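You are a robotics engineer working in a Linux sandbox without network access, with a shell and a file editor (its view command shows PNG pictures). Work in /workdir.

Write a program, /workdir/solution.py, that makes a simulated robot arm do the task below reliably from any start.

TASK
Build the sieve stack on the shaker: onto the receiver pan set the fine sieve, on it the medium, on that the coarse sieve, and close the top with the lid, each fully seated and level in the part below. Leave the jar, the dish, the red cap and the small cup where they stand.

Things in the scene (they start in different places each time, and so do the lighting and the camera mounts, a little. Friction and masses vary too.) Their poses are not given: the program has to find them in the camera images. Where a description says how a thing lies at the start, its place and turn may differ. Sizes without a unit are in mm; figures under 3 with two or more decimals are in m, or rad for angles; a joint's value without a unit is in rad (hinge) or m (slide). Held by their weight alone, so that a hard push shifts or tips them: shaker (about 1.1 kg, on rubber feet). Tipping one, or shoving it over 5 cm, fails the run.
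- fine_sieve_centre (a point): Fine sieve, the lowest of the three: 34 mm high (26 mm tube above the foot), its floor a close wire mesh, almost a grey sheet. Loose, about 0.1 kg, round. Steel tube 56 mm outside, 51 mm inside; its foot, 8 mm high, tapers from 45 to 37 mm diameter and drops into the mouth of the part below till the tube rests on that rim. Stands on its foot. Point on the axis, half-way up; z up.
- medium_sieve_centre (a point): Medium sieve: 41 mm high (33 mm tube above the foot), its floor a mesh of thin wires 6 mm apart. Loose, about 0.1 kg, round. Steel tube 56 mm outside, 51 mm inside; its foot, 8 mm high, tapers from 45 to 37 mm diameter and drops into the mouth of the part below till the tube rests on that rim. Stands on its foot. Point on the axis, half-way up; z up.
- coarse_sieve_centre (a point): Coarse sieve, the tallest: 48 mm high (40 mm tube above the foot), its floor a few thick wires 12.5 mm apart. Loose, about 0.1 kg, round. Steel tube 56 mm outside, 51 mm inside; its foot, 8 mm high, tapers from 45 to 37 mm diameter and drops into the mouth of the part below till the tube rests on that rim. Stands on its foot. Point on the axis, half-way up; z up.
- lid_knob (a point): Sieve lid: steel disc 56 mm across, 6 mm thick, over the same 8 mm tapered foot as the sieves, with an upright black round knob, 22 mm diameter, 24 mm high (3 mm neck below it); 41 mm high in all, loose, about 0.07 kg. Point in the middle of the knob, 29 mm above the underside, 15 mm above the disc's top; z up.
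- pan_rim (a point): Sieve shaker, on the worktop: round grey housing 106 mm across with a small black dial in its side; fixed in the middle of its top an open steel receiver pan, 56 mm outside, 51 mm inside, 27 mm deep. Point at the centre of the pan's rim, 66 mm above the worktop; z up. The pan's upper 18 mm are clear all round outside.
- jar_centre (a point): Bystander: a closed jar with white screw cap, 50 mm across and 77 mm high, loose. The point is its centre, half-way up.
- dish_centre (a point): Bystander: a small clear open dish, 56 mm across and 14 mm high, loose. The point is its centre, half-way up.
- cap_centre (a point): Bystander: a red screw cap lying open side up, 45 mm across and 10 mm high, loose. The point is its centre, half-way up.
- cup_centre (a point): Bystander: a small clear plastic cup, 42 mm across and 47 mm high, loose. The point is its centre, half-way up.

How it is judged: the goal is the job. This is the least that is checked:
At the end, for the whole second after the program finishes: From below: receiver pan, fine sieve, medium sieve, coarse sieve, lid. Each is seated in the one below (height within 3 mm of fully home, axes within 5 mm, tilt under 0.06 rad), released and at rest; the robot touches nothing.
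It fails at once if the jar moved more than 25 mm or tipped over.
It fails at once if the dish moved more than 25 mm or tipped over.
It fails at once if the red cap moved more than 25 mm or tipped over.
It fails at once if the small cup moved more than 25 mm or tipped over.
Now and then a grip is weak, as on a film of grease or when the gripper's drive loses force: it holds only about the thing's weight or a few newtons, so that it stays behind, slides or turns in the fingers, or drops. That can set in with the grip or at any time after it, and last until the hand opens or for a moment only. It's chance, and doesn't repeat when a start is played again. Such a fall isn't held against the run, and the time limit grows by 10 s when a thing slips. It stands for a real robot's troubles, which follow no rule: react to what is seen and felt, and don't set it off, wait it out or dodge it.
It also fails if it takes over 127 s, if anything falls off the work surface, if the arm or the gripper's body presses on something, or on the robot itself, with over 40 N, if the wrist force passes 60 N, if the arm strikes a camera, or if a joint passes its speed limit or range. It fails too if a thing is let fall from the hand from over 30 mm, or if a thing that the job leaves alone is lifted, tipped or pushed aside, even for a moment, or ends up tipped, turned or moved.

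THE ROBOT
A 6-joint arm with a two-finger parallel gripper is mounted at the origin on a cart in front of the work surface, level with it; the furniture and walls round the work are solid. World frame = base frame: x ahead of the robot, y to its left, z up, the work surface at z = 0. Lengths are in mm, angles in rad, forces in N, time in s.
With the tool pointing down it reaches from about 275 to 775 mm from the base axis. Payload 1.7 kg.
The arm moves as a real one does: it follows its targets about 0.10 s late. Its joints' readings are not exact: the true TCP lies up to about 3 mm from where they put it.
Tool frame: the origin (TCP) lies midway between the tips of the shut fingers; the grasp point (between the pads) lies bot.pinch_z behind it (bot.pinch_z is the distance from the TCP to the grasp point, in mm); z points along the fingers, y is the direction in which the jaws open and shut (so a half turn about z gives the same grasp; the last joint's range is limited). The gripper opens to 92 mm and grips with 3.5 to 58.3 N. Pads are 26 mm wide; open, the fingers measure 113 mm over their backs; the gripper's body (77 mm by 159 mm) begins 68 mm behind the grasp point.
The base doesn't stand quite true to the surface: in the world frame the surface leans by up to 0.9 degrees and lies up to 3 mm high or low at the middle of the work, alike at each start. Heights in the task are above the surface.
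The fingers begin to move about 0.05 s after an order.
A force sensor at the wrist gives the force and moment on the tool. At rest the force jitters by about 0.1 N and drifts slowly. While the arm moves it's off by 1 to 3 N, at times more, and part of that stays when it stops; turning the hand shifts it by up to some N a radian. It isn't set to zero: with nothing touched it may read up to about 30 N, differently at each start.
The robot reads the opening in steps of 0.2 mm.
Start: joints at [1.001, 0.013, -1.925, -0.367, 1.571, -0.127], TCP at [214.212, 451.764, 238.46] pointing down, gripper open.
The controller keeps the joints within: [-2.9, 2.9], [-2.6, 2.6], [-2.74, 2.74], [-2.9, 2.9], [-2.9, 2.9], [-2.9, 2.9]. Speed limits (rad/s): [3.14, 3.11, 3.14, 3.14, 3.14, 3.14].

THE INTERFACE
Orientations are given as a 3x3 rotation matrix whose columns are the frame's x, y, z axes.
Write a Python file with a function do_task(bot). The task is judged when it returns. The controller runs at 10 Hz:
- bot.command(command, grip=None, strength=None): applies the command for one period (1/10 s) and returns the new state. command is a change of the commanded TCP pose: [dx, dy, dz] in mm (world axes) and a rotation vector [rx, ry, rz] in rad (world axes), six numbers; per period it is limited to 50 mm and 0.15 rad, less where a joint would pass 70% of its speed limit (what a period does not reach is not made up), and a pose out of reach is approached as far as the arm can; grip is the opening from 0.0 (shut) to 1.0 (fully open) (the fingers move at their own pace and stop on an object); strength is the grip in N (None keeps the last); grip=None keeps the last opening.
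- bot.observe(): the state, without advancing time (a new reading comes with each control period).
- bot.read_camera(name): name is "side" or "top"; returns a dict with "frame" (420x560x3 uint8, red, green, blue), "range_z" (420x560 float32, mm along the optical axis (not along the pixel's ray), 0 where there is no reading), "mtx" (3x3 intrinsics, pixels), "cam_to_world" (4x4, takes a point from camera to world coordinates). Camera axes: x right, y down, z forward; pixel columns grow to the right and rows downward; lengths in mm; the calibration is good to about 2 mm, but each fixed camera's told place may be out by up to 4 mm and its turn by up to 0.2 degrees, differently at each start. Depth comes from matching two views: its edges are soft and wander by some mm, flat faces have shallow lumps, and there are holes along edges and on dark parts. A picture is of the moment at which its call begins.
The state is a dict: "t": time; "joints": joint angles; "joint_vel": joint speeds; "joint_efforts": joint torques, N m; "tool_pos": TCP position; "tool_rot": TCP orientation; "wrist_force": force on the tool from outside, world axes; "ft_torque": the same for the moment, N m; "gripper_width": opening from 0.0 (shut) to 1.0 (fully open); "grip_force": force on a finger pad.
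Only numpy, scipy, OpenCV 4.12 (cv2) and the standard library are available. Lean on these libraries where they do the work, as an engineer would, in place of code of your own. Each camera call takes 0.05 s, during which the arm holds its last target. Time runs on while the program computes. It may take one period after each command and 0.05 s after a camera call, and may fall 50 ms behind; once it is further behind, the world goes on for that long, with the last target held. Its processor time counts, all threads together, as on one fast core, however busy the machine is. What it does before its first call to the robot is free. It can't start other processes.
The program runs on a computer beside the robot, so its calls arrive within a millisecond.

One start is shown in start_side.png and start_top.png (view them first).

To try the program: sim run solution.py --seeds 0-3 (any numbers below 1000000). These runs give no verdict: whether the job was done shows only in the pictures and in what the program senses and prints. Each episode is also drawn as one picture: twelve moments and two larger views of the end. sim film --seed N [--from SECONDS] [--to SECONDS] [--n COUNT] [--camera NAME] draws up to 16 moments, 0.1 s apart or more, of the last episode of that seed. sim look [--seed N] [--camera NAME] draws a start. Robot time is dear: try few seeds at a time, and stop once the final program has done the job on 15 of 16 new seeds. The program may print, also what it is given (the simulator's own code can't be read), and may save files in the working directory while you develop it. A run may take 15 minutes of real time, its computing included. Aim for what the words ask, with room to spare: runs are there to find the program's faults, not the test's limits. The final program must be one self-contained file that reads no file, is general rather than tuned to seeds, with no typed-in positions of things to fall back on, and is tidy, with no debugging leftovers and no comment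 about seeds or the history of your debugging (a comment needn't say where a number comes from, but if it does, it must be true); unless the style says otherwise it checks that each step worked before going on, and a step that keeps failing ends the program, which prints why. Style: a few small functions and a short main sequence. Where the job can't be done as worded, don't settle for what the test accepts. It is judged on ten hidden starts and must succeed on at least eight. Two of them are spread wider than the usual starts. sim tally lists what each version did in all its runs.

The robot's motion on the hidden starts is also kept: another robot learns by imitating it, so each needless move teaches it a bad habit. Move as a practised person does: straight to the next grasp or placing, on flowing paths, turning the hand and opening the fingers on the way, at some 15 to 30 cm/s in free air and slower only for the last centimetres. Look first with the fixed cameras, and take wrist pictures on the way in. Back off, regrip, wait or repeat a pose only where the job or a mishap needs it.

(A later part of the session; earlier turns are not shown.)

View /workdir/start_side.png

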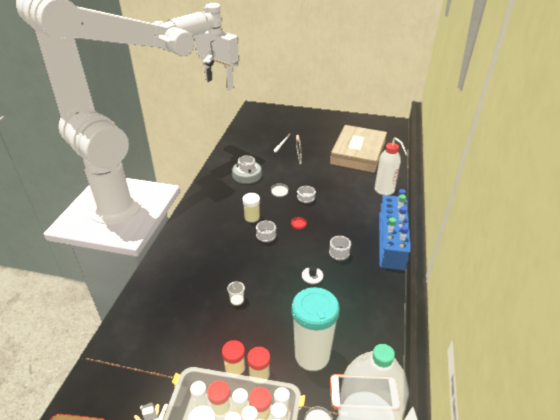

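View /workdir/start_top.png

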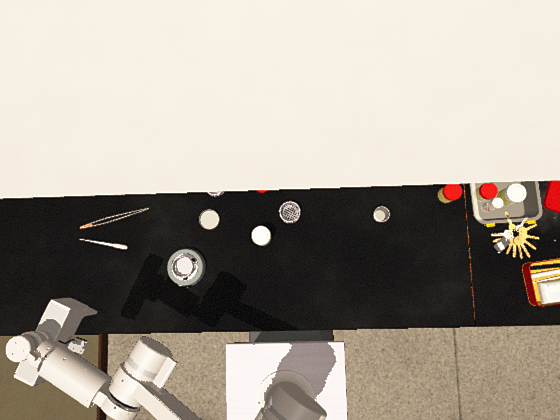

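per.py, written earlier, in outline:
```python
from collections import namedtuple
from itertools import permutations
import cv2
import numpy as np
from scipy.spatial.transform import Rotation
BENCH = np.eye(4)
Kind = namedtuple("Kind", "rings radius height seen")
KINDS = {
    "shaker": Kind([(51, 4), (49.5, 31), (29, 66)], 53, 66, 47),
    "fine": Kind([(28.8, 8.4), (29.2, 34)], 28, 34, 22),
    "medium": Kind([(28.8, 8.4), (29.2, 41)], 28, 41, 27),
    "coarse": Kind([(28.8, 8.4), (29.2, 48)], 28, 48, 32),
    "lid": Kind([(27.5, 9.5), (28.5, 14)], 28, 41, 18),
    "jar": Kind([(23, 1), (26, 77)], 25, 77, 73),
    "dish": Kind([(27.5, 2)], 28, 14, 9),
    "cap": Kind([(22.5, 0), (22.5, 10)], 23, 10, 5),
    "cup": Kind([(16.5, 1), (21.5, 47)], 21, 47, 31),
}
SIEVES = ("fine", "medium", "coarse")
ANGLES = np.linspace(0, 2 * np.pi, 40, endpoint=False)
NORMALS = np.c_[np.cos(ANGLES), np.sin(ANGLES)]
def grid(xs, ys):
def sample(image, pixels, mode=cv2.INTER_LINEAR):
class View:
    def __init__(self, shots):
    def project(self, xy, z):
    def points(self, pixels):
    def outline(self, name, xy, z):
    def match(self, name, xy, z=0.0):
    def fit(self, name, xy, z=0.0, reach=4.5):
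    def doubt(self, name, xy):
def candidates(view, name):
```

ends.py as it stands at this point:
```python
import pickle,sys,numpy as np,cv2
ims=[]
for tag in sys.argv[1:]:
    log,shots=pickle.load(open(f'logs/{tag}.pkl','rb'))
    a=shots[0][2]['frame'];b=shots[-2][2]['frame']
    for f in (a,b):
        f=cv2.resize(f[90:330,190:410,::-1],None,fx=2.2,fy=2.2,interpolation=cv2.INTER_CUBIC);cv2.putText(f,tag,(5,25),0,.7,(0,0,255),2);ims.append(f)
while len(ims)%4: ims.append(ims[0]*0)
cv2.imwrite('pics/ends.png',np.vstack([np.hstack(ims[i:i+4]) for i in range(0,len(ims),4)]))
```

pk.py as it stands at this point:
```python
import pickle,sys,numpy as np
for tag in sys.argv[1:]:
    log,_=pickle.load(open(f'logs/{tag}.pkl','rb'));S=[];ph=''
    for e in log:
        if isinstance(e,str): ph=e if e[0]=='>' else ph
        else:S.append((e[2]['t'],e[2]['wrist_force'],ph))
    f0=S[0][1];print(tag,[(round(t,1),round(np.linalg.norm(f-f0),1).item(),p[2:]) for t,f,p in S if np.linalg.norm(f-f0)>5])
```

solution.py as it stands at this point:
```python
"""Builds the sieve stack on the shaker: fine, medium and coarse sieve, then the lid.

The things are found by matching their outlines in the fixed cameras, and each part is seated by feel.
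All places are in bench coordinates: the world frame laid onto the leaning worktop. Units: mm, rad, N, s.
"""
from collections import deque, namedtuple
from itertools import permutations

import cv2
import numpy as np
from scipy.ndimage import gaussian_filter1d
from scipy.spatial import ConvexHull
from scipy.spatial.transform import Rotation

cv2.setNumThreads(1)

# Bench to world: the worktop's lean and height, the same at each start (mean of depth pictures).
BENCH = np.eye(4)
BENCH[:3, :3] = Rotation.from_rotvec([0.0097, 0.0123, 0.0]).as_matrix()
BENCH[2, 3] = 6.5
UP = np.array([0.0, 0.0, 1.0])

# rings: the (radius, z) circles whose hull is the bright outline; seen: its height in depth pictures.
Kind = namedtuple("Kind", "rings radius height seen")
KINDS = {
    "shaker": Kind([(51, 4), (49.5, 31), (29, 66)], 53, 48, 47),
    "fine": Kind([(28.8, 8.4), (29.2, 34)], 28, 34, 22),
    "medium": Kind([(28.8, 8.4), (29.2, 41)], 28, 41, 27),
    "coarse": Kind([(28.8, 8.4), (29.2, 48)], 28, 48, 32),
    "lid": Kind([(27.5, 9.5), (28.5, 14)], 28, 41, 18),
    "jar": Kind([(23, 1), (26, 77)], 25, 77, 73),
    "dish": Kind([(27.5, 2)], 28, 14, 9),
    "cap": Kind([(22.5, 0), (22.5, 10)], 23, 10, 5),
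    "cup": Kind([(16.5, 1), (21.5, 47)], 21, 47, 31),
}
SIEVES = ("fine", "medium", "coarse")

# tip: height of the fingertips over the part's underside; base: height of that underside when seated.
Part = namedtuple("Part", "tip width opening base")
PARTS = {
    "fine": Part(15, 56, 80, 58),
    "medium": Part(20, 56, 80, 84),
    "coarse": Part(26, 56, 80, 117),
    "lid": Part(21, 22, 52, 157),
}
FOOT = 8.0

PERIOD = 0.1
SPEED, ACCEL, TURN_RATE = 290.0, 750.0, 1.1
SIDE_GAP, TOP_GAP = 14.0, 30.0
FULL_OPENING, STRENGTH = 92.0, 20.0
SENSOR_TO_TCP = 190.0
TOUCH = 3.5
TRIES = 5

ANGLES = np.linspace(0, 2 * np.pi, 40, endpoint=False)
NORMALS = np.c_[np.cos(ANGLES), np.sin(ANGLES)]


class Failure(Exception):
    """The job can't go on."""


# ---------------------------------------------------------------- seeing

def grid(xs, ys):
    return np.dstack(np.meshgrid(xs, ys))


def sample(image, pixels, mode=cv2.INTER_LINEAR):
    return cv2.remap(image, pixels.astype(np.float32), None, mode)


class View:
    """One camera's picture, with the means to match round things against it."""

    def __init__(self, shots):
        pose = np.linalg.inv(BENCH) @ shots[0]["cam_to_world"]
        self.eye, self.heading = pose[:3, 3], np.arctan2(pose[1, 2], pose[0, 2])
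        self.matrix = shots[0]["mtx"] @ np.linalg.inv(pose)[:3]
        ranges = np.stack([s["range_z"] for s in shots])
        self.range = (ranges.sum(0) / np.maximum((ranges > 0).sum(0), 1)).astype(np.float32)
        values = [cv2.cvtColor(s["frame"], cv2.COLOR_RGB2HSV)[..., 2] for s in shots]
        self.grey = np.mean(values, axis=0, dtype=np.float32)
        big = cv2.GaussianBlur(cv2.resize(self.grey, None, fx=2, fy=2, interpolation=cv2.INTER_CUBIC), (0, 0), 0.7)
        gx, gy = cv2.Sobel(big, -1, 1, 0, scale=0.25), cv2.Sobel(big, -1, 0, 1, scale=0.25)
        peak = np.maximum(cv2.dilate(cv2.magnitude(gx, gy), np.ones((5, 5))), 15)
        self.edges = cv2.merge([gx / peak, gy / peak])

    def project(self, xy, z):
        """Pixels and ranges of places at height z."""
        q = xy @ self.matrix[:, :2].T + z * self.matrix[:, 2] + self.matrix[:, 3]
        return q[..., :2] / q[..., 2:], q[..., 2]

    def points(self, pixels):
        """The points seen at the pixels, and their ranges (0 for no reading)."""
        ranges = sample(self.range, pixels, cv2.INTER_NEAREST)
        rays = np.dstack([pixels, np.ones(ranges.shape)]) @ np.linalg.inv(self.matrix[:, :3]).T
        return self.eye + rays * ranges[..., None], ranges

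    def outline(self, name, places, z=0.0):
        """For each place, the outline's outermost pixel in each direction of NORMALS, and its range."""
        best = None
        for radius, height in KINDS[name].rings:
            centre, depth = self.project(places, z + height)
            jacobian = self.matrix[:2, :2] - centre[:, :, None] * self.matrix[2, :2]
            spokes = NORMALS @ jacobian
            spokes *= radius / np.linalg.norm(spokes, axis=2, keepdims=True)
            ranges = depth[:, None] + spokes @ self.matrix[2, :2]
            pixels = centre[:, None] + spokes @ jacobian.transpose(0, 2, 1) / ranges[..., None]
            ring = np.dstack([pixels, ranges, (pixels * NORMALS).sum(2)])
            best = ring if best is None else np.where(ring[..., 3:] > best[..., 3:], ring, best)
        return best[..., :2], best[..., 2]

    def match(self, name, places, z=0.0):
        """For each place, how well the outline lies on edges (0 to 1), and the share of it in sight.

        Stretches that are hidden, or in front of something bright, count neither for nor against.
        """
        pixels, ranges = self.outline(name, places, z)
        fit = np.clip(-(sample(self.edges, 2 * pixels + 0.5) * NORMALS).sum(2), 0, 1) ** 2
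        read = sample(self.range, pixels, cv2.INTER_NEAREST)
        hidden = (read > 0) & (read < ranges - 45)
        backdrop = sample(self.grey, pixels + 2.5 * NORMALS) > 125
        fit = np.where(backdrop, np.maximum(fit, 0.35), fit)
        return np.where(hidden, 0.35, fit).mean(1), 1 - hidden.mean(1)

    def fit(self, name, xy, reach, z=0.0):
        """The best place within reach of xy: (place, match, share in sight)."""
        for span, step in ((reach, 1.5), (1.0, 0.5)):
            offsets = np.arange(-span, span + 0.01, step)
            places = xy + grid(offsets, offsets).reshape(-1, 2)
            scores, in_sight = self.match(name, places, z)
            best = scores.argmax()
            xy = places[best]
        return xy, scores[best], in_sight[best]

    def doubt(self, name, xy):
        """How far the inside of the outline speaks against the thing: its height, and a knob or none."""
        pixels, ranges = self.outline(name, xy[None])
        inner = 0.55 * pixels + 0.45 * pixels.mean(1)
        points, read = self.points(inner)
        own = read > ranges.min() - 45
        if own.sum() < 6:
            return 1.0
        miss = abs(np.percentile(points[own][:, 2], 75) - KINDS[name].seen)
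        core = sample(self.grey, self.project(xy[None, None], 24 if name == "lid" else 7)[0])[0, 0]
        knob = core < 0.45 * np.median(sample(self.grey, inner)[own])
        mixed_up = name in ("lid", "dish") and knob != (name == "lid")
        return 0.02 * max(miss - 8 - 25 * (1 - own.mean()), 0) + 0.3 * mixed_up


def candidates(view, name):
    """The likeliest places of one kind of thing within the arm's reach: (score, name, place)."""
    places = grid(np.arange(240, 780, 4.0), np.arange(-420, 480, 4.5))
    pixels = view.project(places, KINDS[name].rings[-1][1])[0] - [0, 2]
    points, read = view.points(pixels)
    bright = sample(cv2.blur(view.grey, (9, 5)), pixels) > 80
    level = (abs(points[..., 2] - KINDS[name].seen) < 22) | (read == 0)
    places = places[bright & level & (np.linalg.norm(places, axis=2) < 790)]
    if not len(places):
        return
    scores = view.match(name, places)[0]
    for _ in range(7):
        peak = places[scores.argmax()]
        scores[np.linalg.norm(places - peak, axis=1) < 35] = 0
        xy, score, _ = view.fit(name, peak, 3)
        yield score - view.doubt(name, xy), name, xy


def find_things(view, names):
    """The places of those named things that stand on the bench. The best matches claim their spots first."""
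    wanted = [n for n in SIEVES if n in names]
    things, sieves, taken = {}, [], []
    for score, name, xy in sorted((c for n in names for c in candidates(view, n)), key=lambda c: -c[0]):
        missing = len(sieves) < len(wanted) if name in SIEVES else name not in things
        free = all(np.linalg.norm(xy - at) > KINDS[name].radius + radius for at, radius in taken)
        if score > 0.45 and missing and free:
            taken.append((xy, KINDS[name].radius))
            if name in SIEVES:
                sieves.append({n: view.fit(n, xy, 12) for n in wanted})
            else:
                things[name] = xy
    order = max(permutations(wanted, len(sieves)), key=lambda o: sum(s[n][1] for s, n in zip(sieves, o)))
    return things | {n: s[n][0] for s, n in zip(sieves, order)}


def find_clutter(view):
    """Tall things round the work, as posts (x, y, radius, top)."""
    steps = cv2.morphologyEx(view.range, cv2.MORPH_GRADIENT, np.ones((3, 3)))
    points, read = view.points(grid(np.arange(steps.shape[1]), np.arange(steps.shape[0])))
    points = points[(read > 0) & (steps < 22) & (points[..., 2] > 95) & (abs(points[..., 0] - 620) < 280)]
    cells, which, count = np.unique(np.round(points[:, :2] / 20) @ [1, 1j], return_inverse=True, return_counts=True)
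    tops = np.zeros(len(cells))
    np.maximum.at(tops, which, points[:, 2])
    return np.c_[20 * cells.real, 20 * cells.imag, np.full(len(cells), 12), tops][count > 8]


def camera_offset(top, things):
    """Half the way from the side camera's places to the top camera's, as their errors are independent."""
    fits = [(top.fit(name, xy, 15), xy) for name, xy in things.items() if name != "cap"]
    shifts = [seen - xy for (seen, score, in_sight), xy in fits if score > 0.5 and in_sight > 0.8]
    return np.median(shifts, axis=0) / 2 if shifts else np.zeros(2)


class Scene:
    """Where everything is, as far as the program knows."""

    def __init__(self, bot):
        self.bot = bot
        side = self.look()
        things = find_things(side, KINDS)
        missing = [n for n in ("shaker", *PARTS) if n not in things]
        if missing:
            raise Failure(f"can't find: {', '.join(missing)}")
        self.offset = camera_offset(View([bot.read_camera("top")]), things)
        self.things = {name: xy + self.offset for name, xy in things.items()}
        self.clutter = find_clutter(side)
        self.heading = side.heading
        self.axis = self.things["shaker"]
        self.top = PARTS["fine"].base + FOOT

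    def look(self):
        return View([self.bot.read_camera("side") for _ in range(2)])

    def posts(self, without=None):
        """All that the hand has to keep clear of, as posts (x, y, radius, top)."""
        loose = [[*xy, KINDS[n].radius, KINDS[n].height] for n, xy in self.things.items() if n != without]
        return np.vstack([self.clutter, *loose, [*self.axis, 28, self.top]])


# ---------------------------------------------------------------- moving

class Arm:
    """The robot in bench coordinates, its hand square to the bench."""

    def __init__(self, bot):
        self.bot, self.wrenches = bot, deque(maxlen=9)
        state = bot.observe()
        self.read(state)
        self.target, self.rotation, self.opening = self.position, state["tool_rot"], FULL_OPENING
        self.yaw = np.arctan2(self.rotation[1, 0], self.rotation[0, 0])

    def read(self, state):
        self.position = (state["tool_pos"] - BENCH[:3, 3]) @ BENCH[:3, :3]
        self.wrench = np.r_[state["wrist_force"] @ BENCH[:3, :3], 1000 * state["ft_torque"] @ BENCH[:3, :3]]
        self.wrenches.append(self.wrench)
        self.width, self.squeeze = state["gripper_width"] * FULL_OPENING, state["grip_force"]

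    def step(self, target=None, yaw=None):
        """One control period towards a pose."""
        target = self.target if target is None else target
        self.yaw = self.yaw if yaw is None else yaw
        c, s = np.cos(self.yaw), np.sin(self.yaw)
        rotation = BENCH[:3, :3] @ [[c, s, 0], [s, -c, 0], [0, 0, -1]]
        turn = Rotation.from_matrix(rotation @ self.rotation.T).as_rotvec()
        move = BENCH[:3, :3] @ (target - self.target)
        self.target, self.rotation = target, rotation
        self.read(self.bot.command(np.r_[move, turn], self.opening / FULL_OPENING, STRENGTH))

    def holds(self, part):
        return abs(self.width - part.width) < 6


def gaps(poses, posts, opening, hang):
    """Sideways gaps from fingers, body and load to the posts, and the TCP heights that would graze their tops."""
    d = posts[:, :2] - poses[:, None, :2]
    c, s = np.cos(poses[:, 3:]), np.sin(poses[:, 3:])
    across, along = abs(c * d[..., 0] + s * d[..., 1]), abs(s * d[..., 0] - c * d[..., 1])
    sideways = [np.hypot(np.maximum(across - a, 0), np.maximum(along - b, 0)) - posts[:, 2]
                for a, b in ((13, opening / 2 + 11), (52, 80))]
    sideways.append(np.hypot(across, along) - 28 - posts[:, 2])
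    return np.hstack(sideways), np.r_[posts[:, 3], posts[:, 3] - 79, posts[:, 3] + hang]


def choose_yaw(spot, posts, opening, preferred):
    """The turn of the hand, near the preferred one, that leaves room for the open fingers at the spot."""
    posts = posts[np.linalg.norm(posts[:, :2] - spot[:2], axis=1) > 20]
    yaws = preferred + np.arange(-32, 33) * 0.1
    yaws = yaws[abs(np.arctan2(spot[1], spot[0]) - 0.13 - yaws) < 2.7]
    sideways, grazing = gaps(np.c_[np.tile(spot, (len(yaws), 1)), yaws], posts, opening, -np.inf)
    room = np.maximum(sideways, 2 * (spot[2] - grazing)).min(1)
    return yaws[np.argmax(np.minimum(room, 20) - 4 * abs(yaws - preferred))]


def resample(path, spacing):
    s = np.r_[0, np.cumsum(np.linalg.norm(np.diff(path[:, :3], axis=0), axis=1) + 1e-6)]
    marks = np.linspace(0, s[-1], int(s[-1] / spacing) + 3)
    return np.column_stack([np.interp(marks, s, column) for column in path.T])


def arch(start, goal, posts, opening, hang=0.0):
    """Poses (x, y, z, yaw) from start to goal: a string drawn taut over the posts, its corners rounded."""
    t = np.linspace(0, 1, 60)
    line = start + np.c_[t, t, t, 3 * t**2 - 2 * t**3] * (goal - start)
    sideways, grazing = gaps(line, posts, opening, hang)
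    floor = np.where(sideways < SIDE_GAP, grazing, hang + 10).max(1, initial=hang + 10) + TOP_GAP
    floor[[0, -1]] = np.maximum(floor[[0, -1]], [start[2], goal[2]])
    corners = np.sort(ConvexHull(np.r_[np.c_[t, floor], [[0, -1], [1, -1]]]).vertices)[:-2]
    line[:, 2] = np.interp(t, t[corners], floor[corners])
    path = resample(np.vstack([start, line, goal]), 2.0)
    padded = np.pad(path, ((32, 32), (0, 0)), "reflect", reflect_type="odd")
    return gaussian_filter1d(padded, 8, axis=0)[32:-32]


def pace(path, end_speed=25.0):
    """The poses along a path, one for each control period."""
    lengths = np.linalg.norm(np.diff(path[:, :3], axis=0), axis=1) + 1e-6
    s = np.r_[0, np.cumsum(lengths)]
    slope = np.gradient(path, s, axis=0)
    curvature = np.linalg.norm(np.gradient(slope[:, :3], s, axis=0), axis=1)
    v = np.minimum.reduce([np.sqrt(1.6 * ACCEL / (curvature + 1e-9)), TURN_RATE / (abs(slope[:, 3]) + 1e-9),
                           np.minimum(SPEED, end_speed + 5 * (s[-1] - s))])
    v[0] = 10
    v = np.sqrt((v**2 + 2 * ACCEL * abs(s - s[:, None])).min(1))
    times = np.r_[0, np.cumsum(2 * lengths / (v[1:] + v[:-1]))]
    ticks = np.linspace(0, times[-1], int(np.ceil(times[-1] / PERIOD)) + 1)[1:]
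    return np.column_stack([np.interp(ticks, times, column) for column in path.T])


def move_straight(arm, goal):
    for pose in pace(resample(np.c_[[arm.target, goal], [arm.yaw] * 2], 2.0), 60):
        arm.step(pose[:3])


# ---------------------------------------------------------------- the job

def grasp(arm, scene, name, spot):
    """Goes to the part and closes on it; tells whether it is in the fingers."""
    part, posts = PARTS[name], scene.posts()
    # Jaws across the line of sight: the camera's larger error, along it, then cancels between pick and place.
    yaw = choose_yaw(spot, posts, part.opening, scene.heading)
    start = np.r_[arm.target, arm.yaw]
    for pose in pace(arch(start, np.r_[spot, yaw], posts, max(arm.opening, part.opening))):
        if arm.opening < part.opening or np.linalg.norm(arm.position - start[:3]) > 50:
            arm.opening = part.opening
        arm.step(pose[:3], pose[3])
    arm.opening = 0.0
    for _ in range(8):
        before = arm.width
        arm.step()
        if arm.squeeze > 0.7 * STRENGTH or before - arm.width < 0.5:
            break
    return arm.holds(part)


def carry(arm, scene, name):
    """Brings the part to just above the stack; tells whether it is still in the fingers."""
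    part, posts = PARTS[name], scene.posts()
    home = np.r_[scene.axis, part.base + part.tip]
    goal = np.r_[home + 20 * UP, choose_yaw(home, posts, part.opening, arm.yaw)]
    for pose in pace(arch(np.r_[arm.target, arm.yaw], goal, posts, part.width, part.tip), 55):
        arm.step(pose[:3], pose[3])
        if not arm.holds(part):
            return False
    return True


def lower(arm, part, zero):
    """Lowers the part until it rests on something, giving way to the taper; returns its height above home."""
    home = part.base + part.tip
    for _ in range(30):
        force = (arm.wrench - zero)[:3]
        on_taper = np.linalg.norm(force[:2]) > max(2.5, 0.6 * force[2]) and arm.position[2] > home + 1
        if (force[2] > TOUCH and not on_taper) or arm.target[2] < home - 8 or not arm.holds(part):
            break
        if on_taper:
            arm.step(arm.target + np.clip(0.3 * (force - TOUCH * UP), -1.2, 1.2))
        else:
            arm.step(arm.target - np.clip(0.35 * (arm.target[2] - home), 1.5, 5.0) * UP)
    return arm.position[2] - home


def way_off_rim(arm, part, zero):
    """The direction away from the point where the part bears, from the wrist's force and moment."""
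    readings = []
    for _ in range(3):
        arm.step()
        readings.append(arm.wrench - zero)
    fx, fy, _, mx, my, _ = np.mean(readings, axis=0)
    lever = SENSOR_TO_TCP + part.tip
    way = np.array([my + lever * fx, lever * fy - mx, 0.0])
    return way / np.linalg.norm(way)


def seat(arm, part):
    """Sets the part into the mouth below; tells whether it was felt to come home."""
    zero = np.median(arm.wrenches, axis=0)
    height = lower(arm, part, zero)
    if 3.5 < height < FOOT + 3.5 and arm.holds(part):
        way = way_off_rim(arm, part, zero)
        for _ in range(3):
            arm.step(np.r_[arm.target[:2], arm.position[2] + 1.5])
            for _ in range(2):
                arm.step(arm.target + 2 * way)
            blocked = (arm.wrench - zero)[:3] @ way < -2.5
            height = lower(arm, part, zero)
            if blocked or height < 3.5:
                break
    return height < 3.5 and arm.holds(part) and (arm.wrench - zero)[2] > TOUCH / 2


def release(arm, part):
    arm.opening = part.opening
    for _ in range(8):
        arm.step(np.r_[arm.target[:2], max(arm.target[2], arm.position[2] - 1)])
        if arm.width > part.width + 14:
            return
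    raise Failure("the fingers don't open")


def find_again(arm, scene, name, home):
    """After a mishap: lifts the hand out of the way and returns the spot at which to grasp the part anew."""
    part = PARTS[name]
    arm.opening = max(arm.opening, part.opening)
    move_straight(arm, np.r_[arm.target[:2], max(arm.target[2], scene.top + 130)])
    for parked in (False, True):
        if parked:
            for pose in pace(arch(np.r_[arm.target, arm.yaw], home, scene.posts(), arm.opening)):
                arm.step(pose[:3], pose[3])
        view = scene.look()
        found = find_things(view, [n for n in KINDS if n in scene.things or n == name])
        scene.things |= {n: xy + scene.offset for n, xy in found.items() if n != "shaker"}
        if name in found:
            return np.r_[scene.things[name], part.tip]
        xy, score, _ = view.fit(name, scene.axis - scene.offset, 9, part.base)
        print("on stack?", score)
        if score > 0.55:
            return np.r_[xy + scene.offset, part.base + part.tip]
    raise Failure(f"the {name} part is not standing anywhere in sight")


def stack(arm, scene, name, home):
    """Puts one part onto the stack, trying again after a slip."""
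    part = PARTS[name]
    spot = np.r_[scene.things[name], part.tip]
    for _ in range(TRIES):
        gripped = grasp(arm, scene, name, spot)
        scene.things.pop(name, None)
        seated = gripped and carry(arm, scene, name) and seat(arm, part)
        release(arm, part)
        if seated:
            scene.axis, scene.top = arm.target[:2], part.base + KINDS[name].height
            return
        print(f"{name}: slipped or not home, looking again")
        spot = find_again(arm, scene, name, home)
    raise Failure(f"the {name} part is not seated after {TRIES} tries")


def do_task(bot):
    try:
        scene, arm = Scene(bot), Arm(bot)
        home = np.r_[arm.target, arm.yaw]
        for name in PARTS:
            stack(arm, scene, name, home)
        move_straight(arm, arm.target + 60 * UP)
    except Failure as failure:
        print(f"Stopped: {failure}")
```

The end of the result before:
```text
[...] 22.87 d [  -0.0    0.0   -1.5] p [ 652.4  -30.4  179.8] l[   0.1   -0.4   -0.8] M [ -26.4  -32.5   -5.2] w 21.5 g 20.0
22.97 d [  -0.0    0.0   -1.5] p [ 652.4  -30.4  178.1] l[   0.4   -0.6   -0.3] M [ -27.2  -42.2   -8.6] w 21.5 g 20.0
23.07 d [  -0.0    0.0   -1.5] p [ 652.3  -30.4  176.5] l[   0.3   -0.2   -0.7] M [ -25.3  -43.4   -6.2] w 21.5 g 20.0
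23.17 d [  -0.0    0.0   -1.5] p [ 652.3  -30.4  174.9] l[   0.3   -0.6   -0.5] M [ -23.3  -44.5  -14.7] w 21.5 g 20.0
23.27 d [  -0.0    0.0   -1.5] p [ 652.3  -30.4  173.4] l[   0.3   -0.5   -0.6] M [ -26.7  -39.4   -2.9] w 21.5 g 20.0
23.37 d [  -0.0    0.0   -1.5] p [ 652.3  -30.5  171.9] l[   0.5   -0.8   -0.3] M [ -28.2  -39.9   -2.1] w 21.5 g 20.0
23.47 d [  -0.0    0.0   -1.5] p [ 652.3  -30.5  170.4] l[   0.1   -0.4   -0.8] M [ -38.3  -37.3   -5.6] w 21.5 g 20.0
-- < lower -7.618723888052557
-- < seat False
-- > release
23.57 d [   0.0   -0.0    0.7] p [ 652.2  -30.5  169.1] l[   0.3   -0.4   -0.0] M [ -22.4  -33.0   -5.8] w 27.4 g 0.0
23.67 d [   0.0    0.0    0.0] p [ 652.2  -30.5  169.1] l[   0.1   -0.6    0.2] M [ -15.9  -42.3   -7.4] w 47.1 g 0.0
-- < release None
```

```bash
cd /workdir; python3 - <<'E'
s=open('solution.py').read()
s=s.replace("TOUCH = 3.5","TOUCH = 1.6")
s=s.replace("FULL_OPENING, STRENGTH = 92.0, 20.0","FULL_OPENING, STRENGTH, FULL_STRENGTH = 92.0, 20.0, 55.0")
s=s.replace("self.opening / FULL_OPENING, STRENGTH))","self.opening / FULL_OPENING, self.strength))")
s=s.replace('''        self.yaw = np.arctan2(self.rotation[1, 0], self.rotation[0, 0])
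''','''        self.yaw, self.strength = np.arctan2(self.rotation[1, 0], self.rotation[0, 0]), STRENGTH
''')
s=s.replace('''        if not arm.holds(part):
            return False
    return True''','''        if not arm.holds(part):
            return False
        if arm.squeeze < 0.85 * STRENGTH:
            arm.strength = FULL_STRENGTH
    return True''')
s=s.replace("    arm.opening = 0.0\n","    arm.opening, arm.strength = 0.0, STRENGTH\n")
s=s.replace("max(2.5, 0.6 * force[2])","max(2.0, 0.6 * force[2])").replace("(force - TOUCH * UP)","(force - 3 * UP)")
open('solution.py','w').write(s)
E
cat > pk.py <<'E'
import pickle,sys,numpy as np
from per import BENCH
for tag in sys.argv[1:]:
    log,_=pickle.load(open(f'logs/{tag}.pkl','rb'));ph='';cur=[];print(tag);G=[];W=[]
    for e in log:
        if isinstance(e,str):
            if e.startswith('> carry'):G=[];W=[]
            if e.startswith('> lower'):cur=[];z=np.median(W[-9:],0)
            if e.startswith('< lower'):print('   t%.1f'%t,'Fz',' '.join('%.1f'%(f-z)[2] for f in cur),'| Fxy %.1f'%max([np.hypot(*(f-z)[:2]) for f in cur]+[0]),'h',e[8:12],'g %.1f-%.1f'%(min(g for g,w in G),max(g for g,w in G)),'w %.1f-%.1f'%(min(w for g,w in G),max(w for g,w in G)))
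        else:
            s=e[2];t=s['t'];cur.append(s['wrist_force']);W.append(s['wrist_force']);G.append((s['grip_force'],92*s['gripper_width']))
E
cat > go.sh <<'E'
cat solution.py wrap.py $2 > dev.py; sim run dev.py --seeds $1 | grep -v -e drawn -e printed: | sed 's/(forces smoothed.*limit)//' | tee out.txt; T=$(grep -o 'log [0-9]*' out.txt | cut -c5-); python3 ends.py $T; python3 pk.py $T
E
bash go.sh 4-11
```

View /workdir/pics/ends.png

```text
seed 4: ran (22.87 s, 0.62 s of it while the program computed)
  peaks : {'wrist_N': 8.62, 'joint_speed': 0.44}
    log 24500 t 21.475 [-1.   1.5] y1.8 y1.8 1.6 y1.8 y1.8 2.1 y1.5 y1.5 1.5 y1.8 y1.8 1.8
seed 5: ran (23.51 s, 0.26 s of it while the program computed)
  peaks : {'wrist_N': 7.47, 'joint_speed': 0.35}
    log 19298 t 22.1083 [ 1. -1.] y1.8 y1.8 0.7 y1.8 y1.8 1.0 y1.8 y1.8 1.1 y1.8 y1.8 0.1
seed 6: ran (22.87 s, 0.42 s of it while the program computed)
  peaks : {'wrist_N': 11.06, 'joint_speed': 0.38}
    log 06521 t 21.475 [-1.8 -2.2] y1.8 y1.8 0.9 y1.8 y1.8 2.0 y1.8 y1.8 2.1 y1.8 y1.8 1.6
seed 7: ran (24.67 s, 0.42 s of it while the program computed)
  peaks : {'wrist_N': 7.26, 'joint_speed': 0.33}
    log 62134 t 23.275 [ 1.9 -0.4] y1.8 y1.8 0.7 y1.8 y1.8 1.6 y1.8 y1.8 2.1 y1.8 y1.8 0.5
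seed 8: ran (21.9 s, 0.25 s of it while the program computed)
  peaks : {'wrist_N': 8.32, 'joint_speed': 0.44}
    log 40799 t 20.5 [-1.   2.4] y1.8 y1.8 1.6 y1.8 y1.8 0.6 y1.8 y1.8 1.8 y1.8 y1.8 2.0
seed 9: ran (25.82 s, 0.38 s of it while the program computed)
  peaks : {'wrist_N': 8.93, 'joint_speed': 0.36}
    log 93130 t 24.425 [ 4.9 -0.6] y1.8 y1.8 1.1 y1.8 y1.8 2.2 y1.8 y1.8 2.3 y1.8 y1.8 2.2
seed 10: ran (22.43 s, 0.88 s of it while the program computed)
  peaks : {'wrist_N': 7.55, 'joint_speed': 0.34}
    log 18970 t 20.975 [ 1.2 -2.5] y1.8 y1.8 0.8 y1.8 y1.8 1.1 y1.8 y1.8 0.5 y1.8 y1.8 0.5
seed 11: ran (23.02 s, 0.47 s of it while the program computed)
  peaks : {'wrist_N': 10.23, 'joint_speed': 0.35}
    log 92025 t 21.625 [-2.8 -1.5] y1.8 y1.8 0.4 y1.8 y1.8 -0.1 y1.8 y1.8 0.2 y1.8 y1.8 -0.1
8 run
24500
   t6.4 Fz 0.1 0.5 -0.1 -0.4 -0.2 -0.3 0.1 8.7 | Fxy 1.6 h 1.59 g 20.0-20.0 w 54.5-54.5
   t11.5 Fz -0.3 0.6 0.8 0.3 0.6 0.4 5.4 | Fxy 1.5 h 2.06 g 20.0-20.0 w 55.7-55.7
   t16.2 Fz 0.3 0.4 0.5 0.4 0.5 0.3 0.4 6.6 | Fxy 1.4 h 1.49 g 20.0-20.0 w 55.7-55.7
   t20.7 Fz 0.1 0.6 0.4 -0.2 0.0 0.1 3.7 | Fxy 0.6 h 1.83 g 20.0-20.0 w 21.5-21.5
19298
   t6.9 Fz -0.9 -0.0 -0.5 -0.3 -0.3 0.7 3.5 0.2 2.9 | Fxy 5.9 h 0.74 g 20.0-20.0 w 56.5-56.5
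   t11.0 Fz -0.9 -0.4 -0.6 -1.0 -0.6 -0.7 -0.5 6.0 | Fxy 1.1 h 1.01 g 20.0-20.0 w 55.9-55.9
   t15.7 Fz 0.2 -0.4 -0.2 -0.5 -0.2 -0.4 -0.1 5.2 | Fxy 1.2 h 1.05 g 20.0-20.0 w 54.7-54.7
   t21.3 Fz -0.5 -1.1 -0.4 0.1 -0.0 0.3 0.2 1.9 | Fxy 1.5 h 0.12 g 20.0-20.0 w 21.5-21.5
06521
   t5.9 Fz -0.5 -0.8 -0.6 -0.0 0.1 0.2 0.6 8.6 | Fxy 6.5 h 0.91 g 20.0-20.0 w 55.5-55.5
   t10.1 Fz -1.0 -0.1 -0.1 -0.2 -0.5 -0.4 5.1 | Fxy 2.0 h 1.97 g 20.0-20.0 w 55.1-55.1
   t15.8 Fz -1.0 -0.2 -0.3 -0.6 -0.4 -0.1 5.3 | Fxy 1.4 h 2.12 g 20.0-20.0 w 55.3-55.3
   t20.7 Fz -0.4 0.1 0.5 -0.5 -0.5 -0.2 0.9 5.8 | Fxy 1.5 h 1.55 g 20.0-20.0 w 21.5-21.5
62134
   t5.9 Fz -0.8 -0.0 -0.1 -0.1 -0.3 -0.1 0.3 3.7 | Fxy 1.3 h 0.69 g 20.0-20.2 w 55.9-56.5
   t12.1 Fz -1.3 0.0 -0.5 -0.3 -0.7 -0.3 -0.3 6.5 | Fxy 1.3 h 1.59 g 20.0-20.0 w 54.5-54.5
   t17.2 Fz -0.4 0.4 -0.7 -0.5 -0.5 -0.2 2.6 | Fxy 0.7 h 2.10 g 14.8-20.0 w 56.5-56.7
   t22.5 Fz -0.9 0.2 0.1 0.1 -0.2 -0.0 0.4 3.0 | Fxy 0.9 h 0.47 g 20.0-20.0 w 21.5-21.5
40799
   t5.3 Fz 0.7 -0.0 -0.2 0.2 -0.2 0.1 0.3 7.9 | Fxy 1.6 h 1.58 g 20.0-20.0 w 56.5-56.5
   t10.5 Fz 0.1 -0.2 -0.3 -0.2 -0.2 0.2 -0.1 5.8 | Fxy 1.2 h 0.57 g 20.0-20.0 w 56.1-56.1
   t15.2 Fz -0.8 0.1 -0.3 -0.7 -0.7 0.1 0.2 6.8 | Fxy 1.6 h 1.75 g 20.0-20.0 w 55.1-55.1
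   t19.7 Fz -0.3 -0.4 -0.3 0.2 -0.8 -0.6 1.8 | Fxy 1.0 h 1.98 g 12.2-20.0 w 21.5-21.7
93130
   t6.0 Fz -0.6 -0.3 0.6 0.2 -0.1 -0.1 -0.0 6.2 | Fxy 3.0 h 1.12 g 20.0-20.0 w 56.1-56.1
   t10.5 Fz -0.4 -0.4 0.4 -0.3 -0.3 -0.1 4.7 | Fxy 1.0 h 2.16 g 20.0-20.0 w 56.5-56.5
   t17.8 Fz -0.8 -0.7 -0.2 -0.8 -0.2 -0.1 4.2 | Fxy 0.8 h 2.28 g 20.0-20.0 w 56.5-56.5
   t23.6 Fz -0.4 -0.2 -0.7 -0.8 -0.5 0.0 4.1 | Fxy 1.0 h 2.17 g 20.0-20.0 w 21.5-21.5
18970
   t6.6 Fz -0.7 -0.5 -0.0 -0.4 -0.2 -0.5 0.1 6.4 | Fxy 1.4 h 0.80 g 20.0-20.0 w 56.3-56.3
   t10.5 Fz 0.4 0.5 0.2 -0.0 0.2 0.6 0.2 6.5 | Fxy 1.0 h 1.14 g 20.0-20.0 w 55.7-55.7
   t14.8 Fz 0.2 0.2 0.0 -0.1 -0.2 0.1 -0.2 6.1 | Fxy 1.3 h 0.50 g 20.0-20.0 w 56.5-56.5
   t20.2 Fz 1.2 0.3 0.5 0.2 0.6 0.5 0.0 5.6 | Fxy 1.0 h 0.53 g 20.0-20.0 w 21.5-21.5
92025
   t5.4 Fz -0.2 0.2 0.1 0.3 0.8 0.4 0.6 3.2 | Fxy 1.1 h 0.41 g 19.0-20.0 w 54.5-54.9
   t11.0 Fz -0.6 0.1 0.4 -0.0 0.4 0.1 0.6 0.6 10.2 | Fxy 1.8 h -0.1 g 20.0-20.0 w 56.5-56.5
   t15.3 Fz 0.2 -0.1 -0.1 0.4 0.1 0.3 -0.0 1.8 | Fxy 0.8 h 0.21 g 11.0-20.0 w 54.5-54.7
   t20.8 Fz -0.5 -0.2 0.2 -0.1 -0.3 -0.3 -0.1 -0.3 8.0 | Fxy 1.4 h -0.1 g 20.0-20.0 w 21.5-21.5
```

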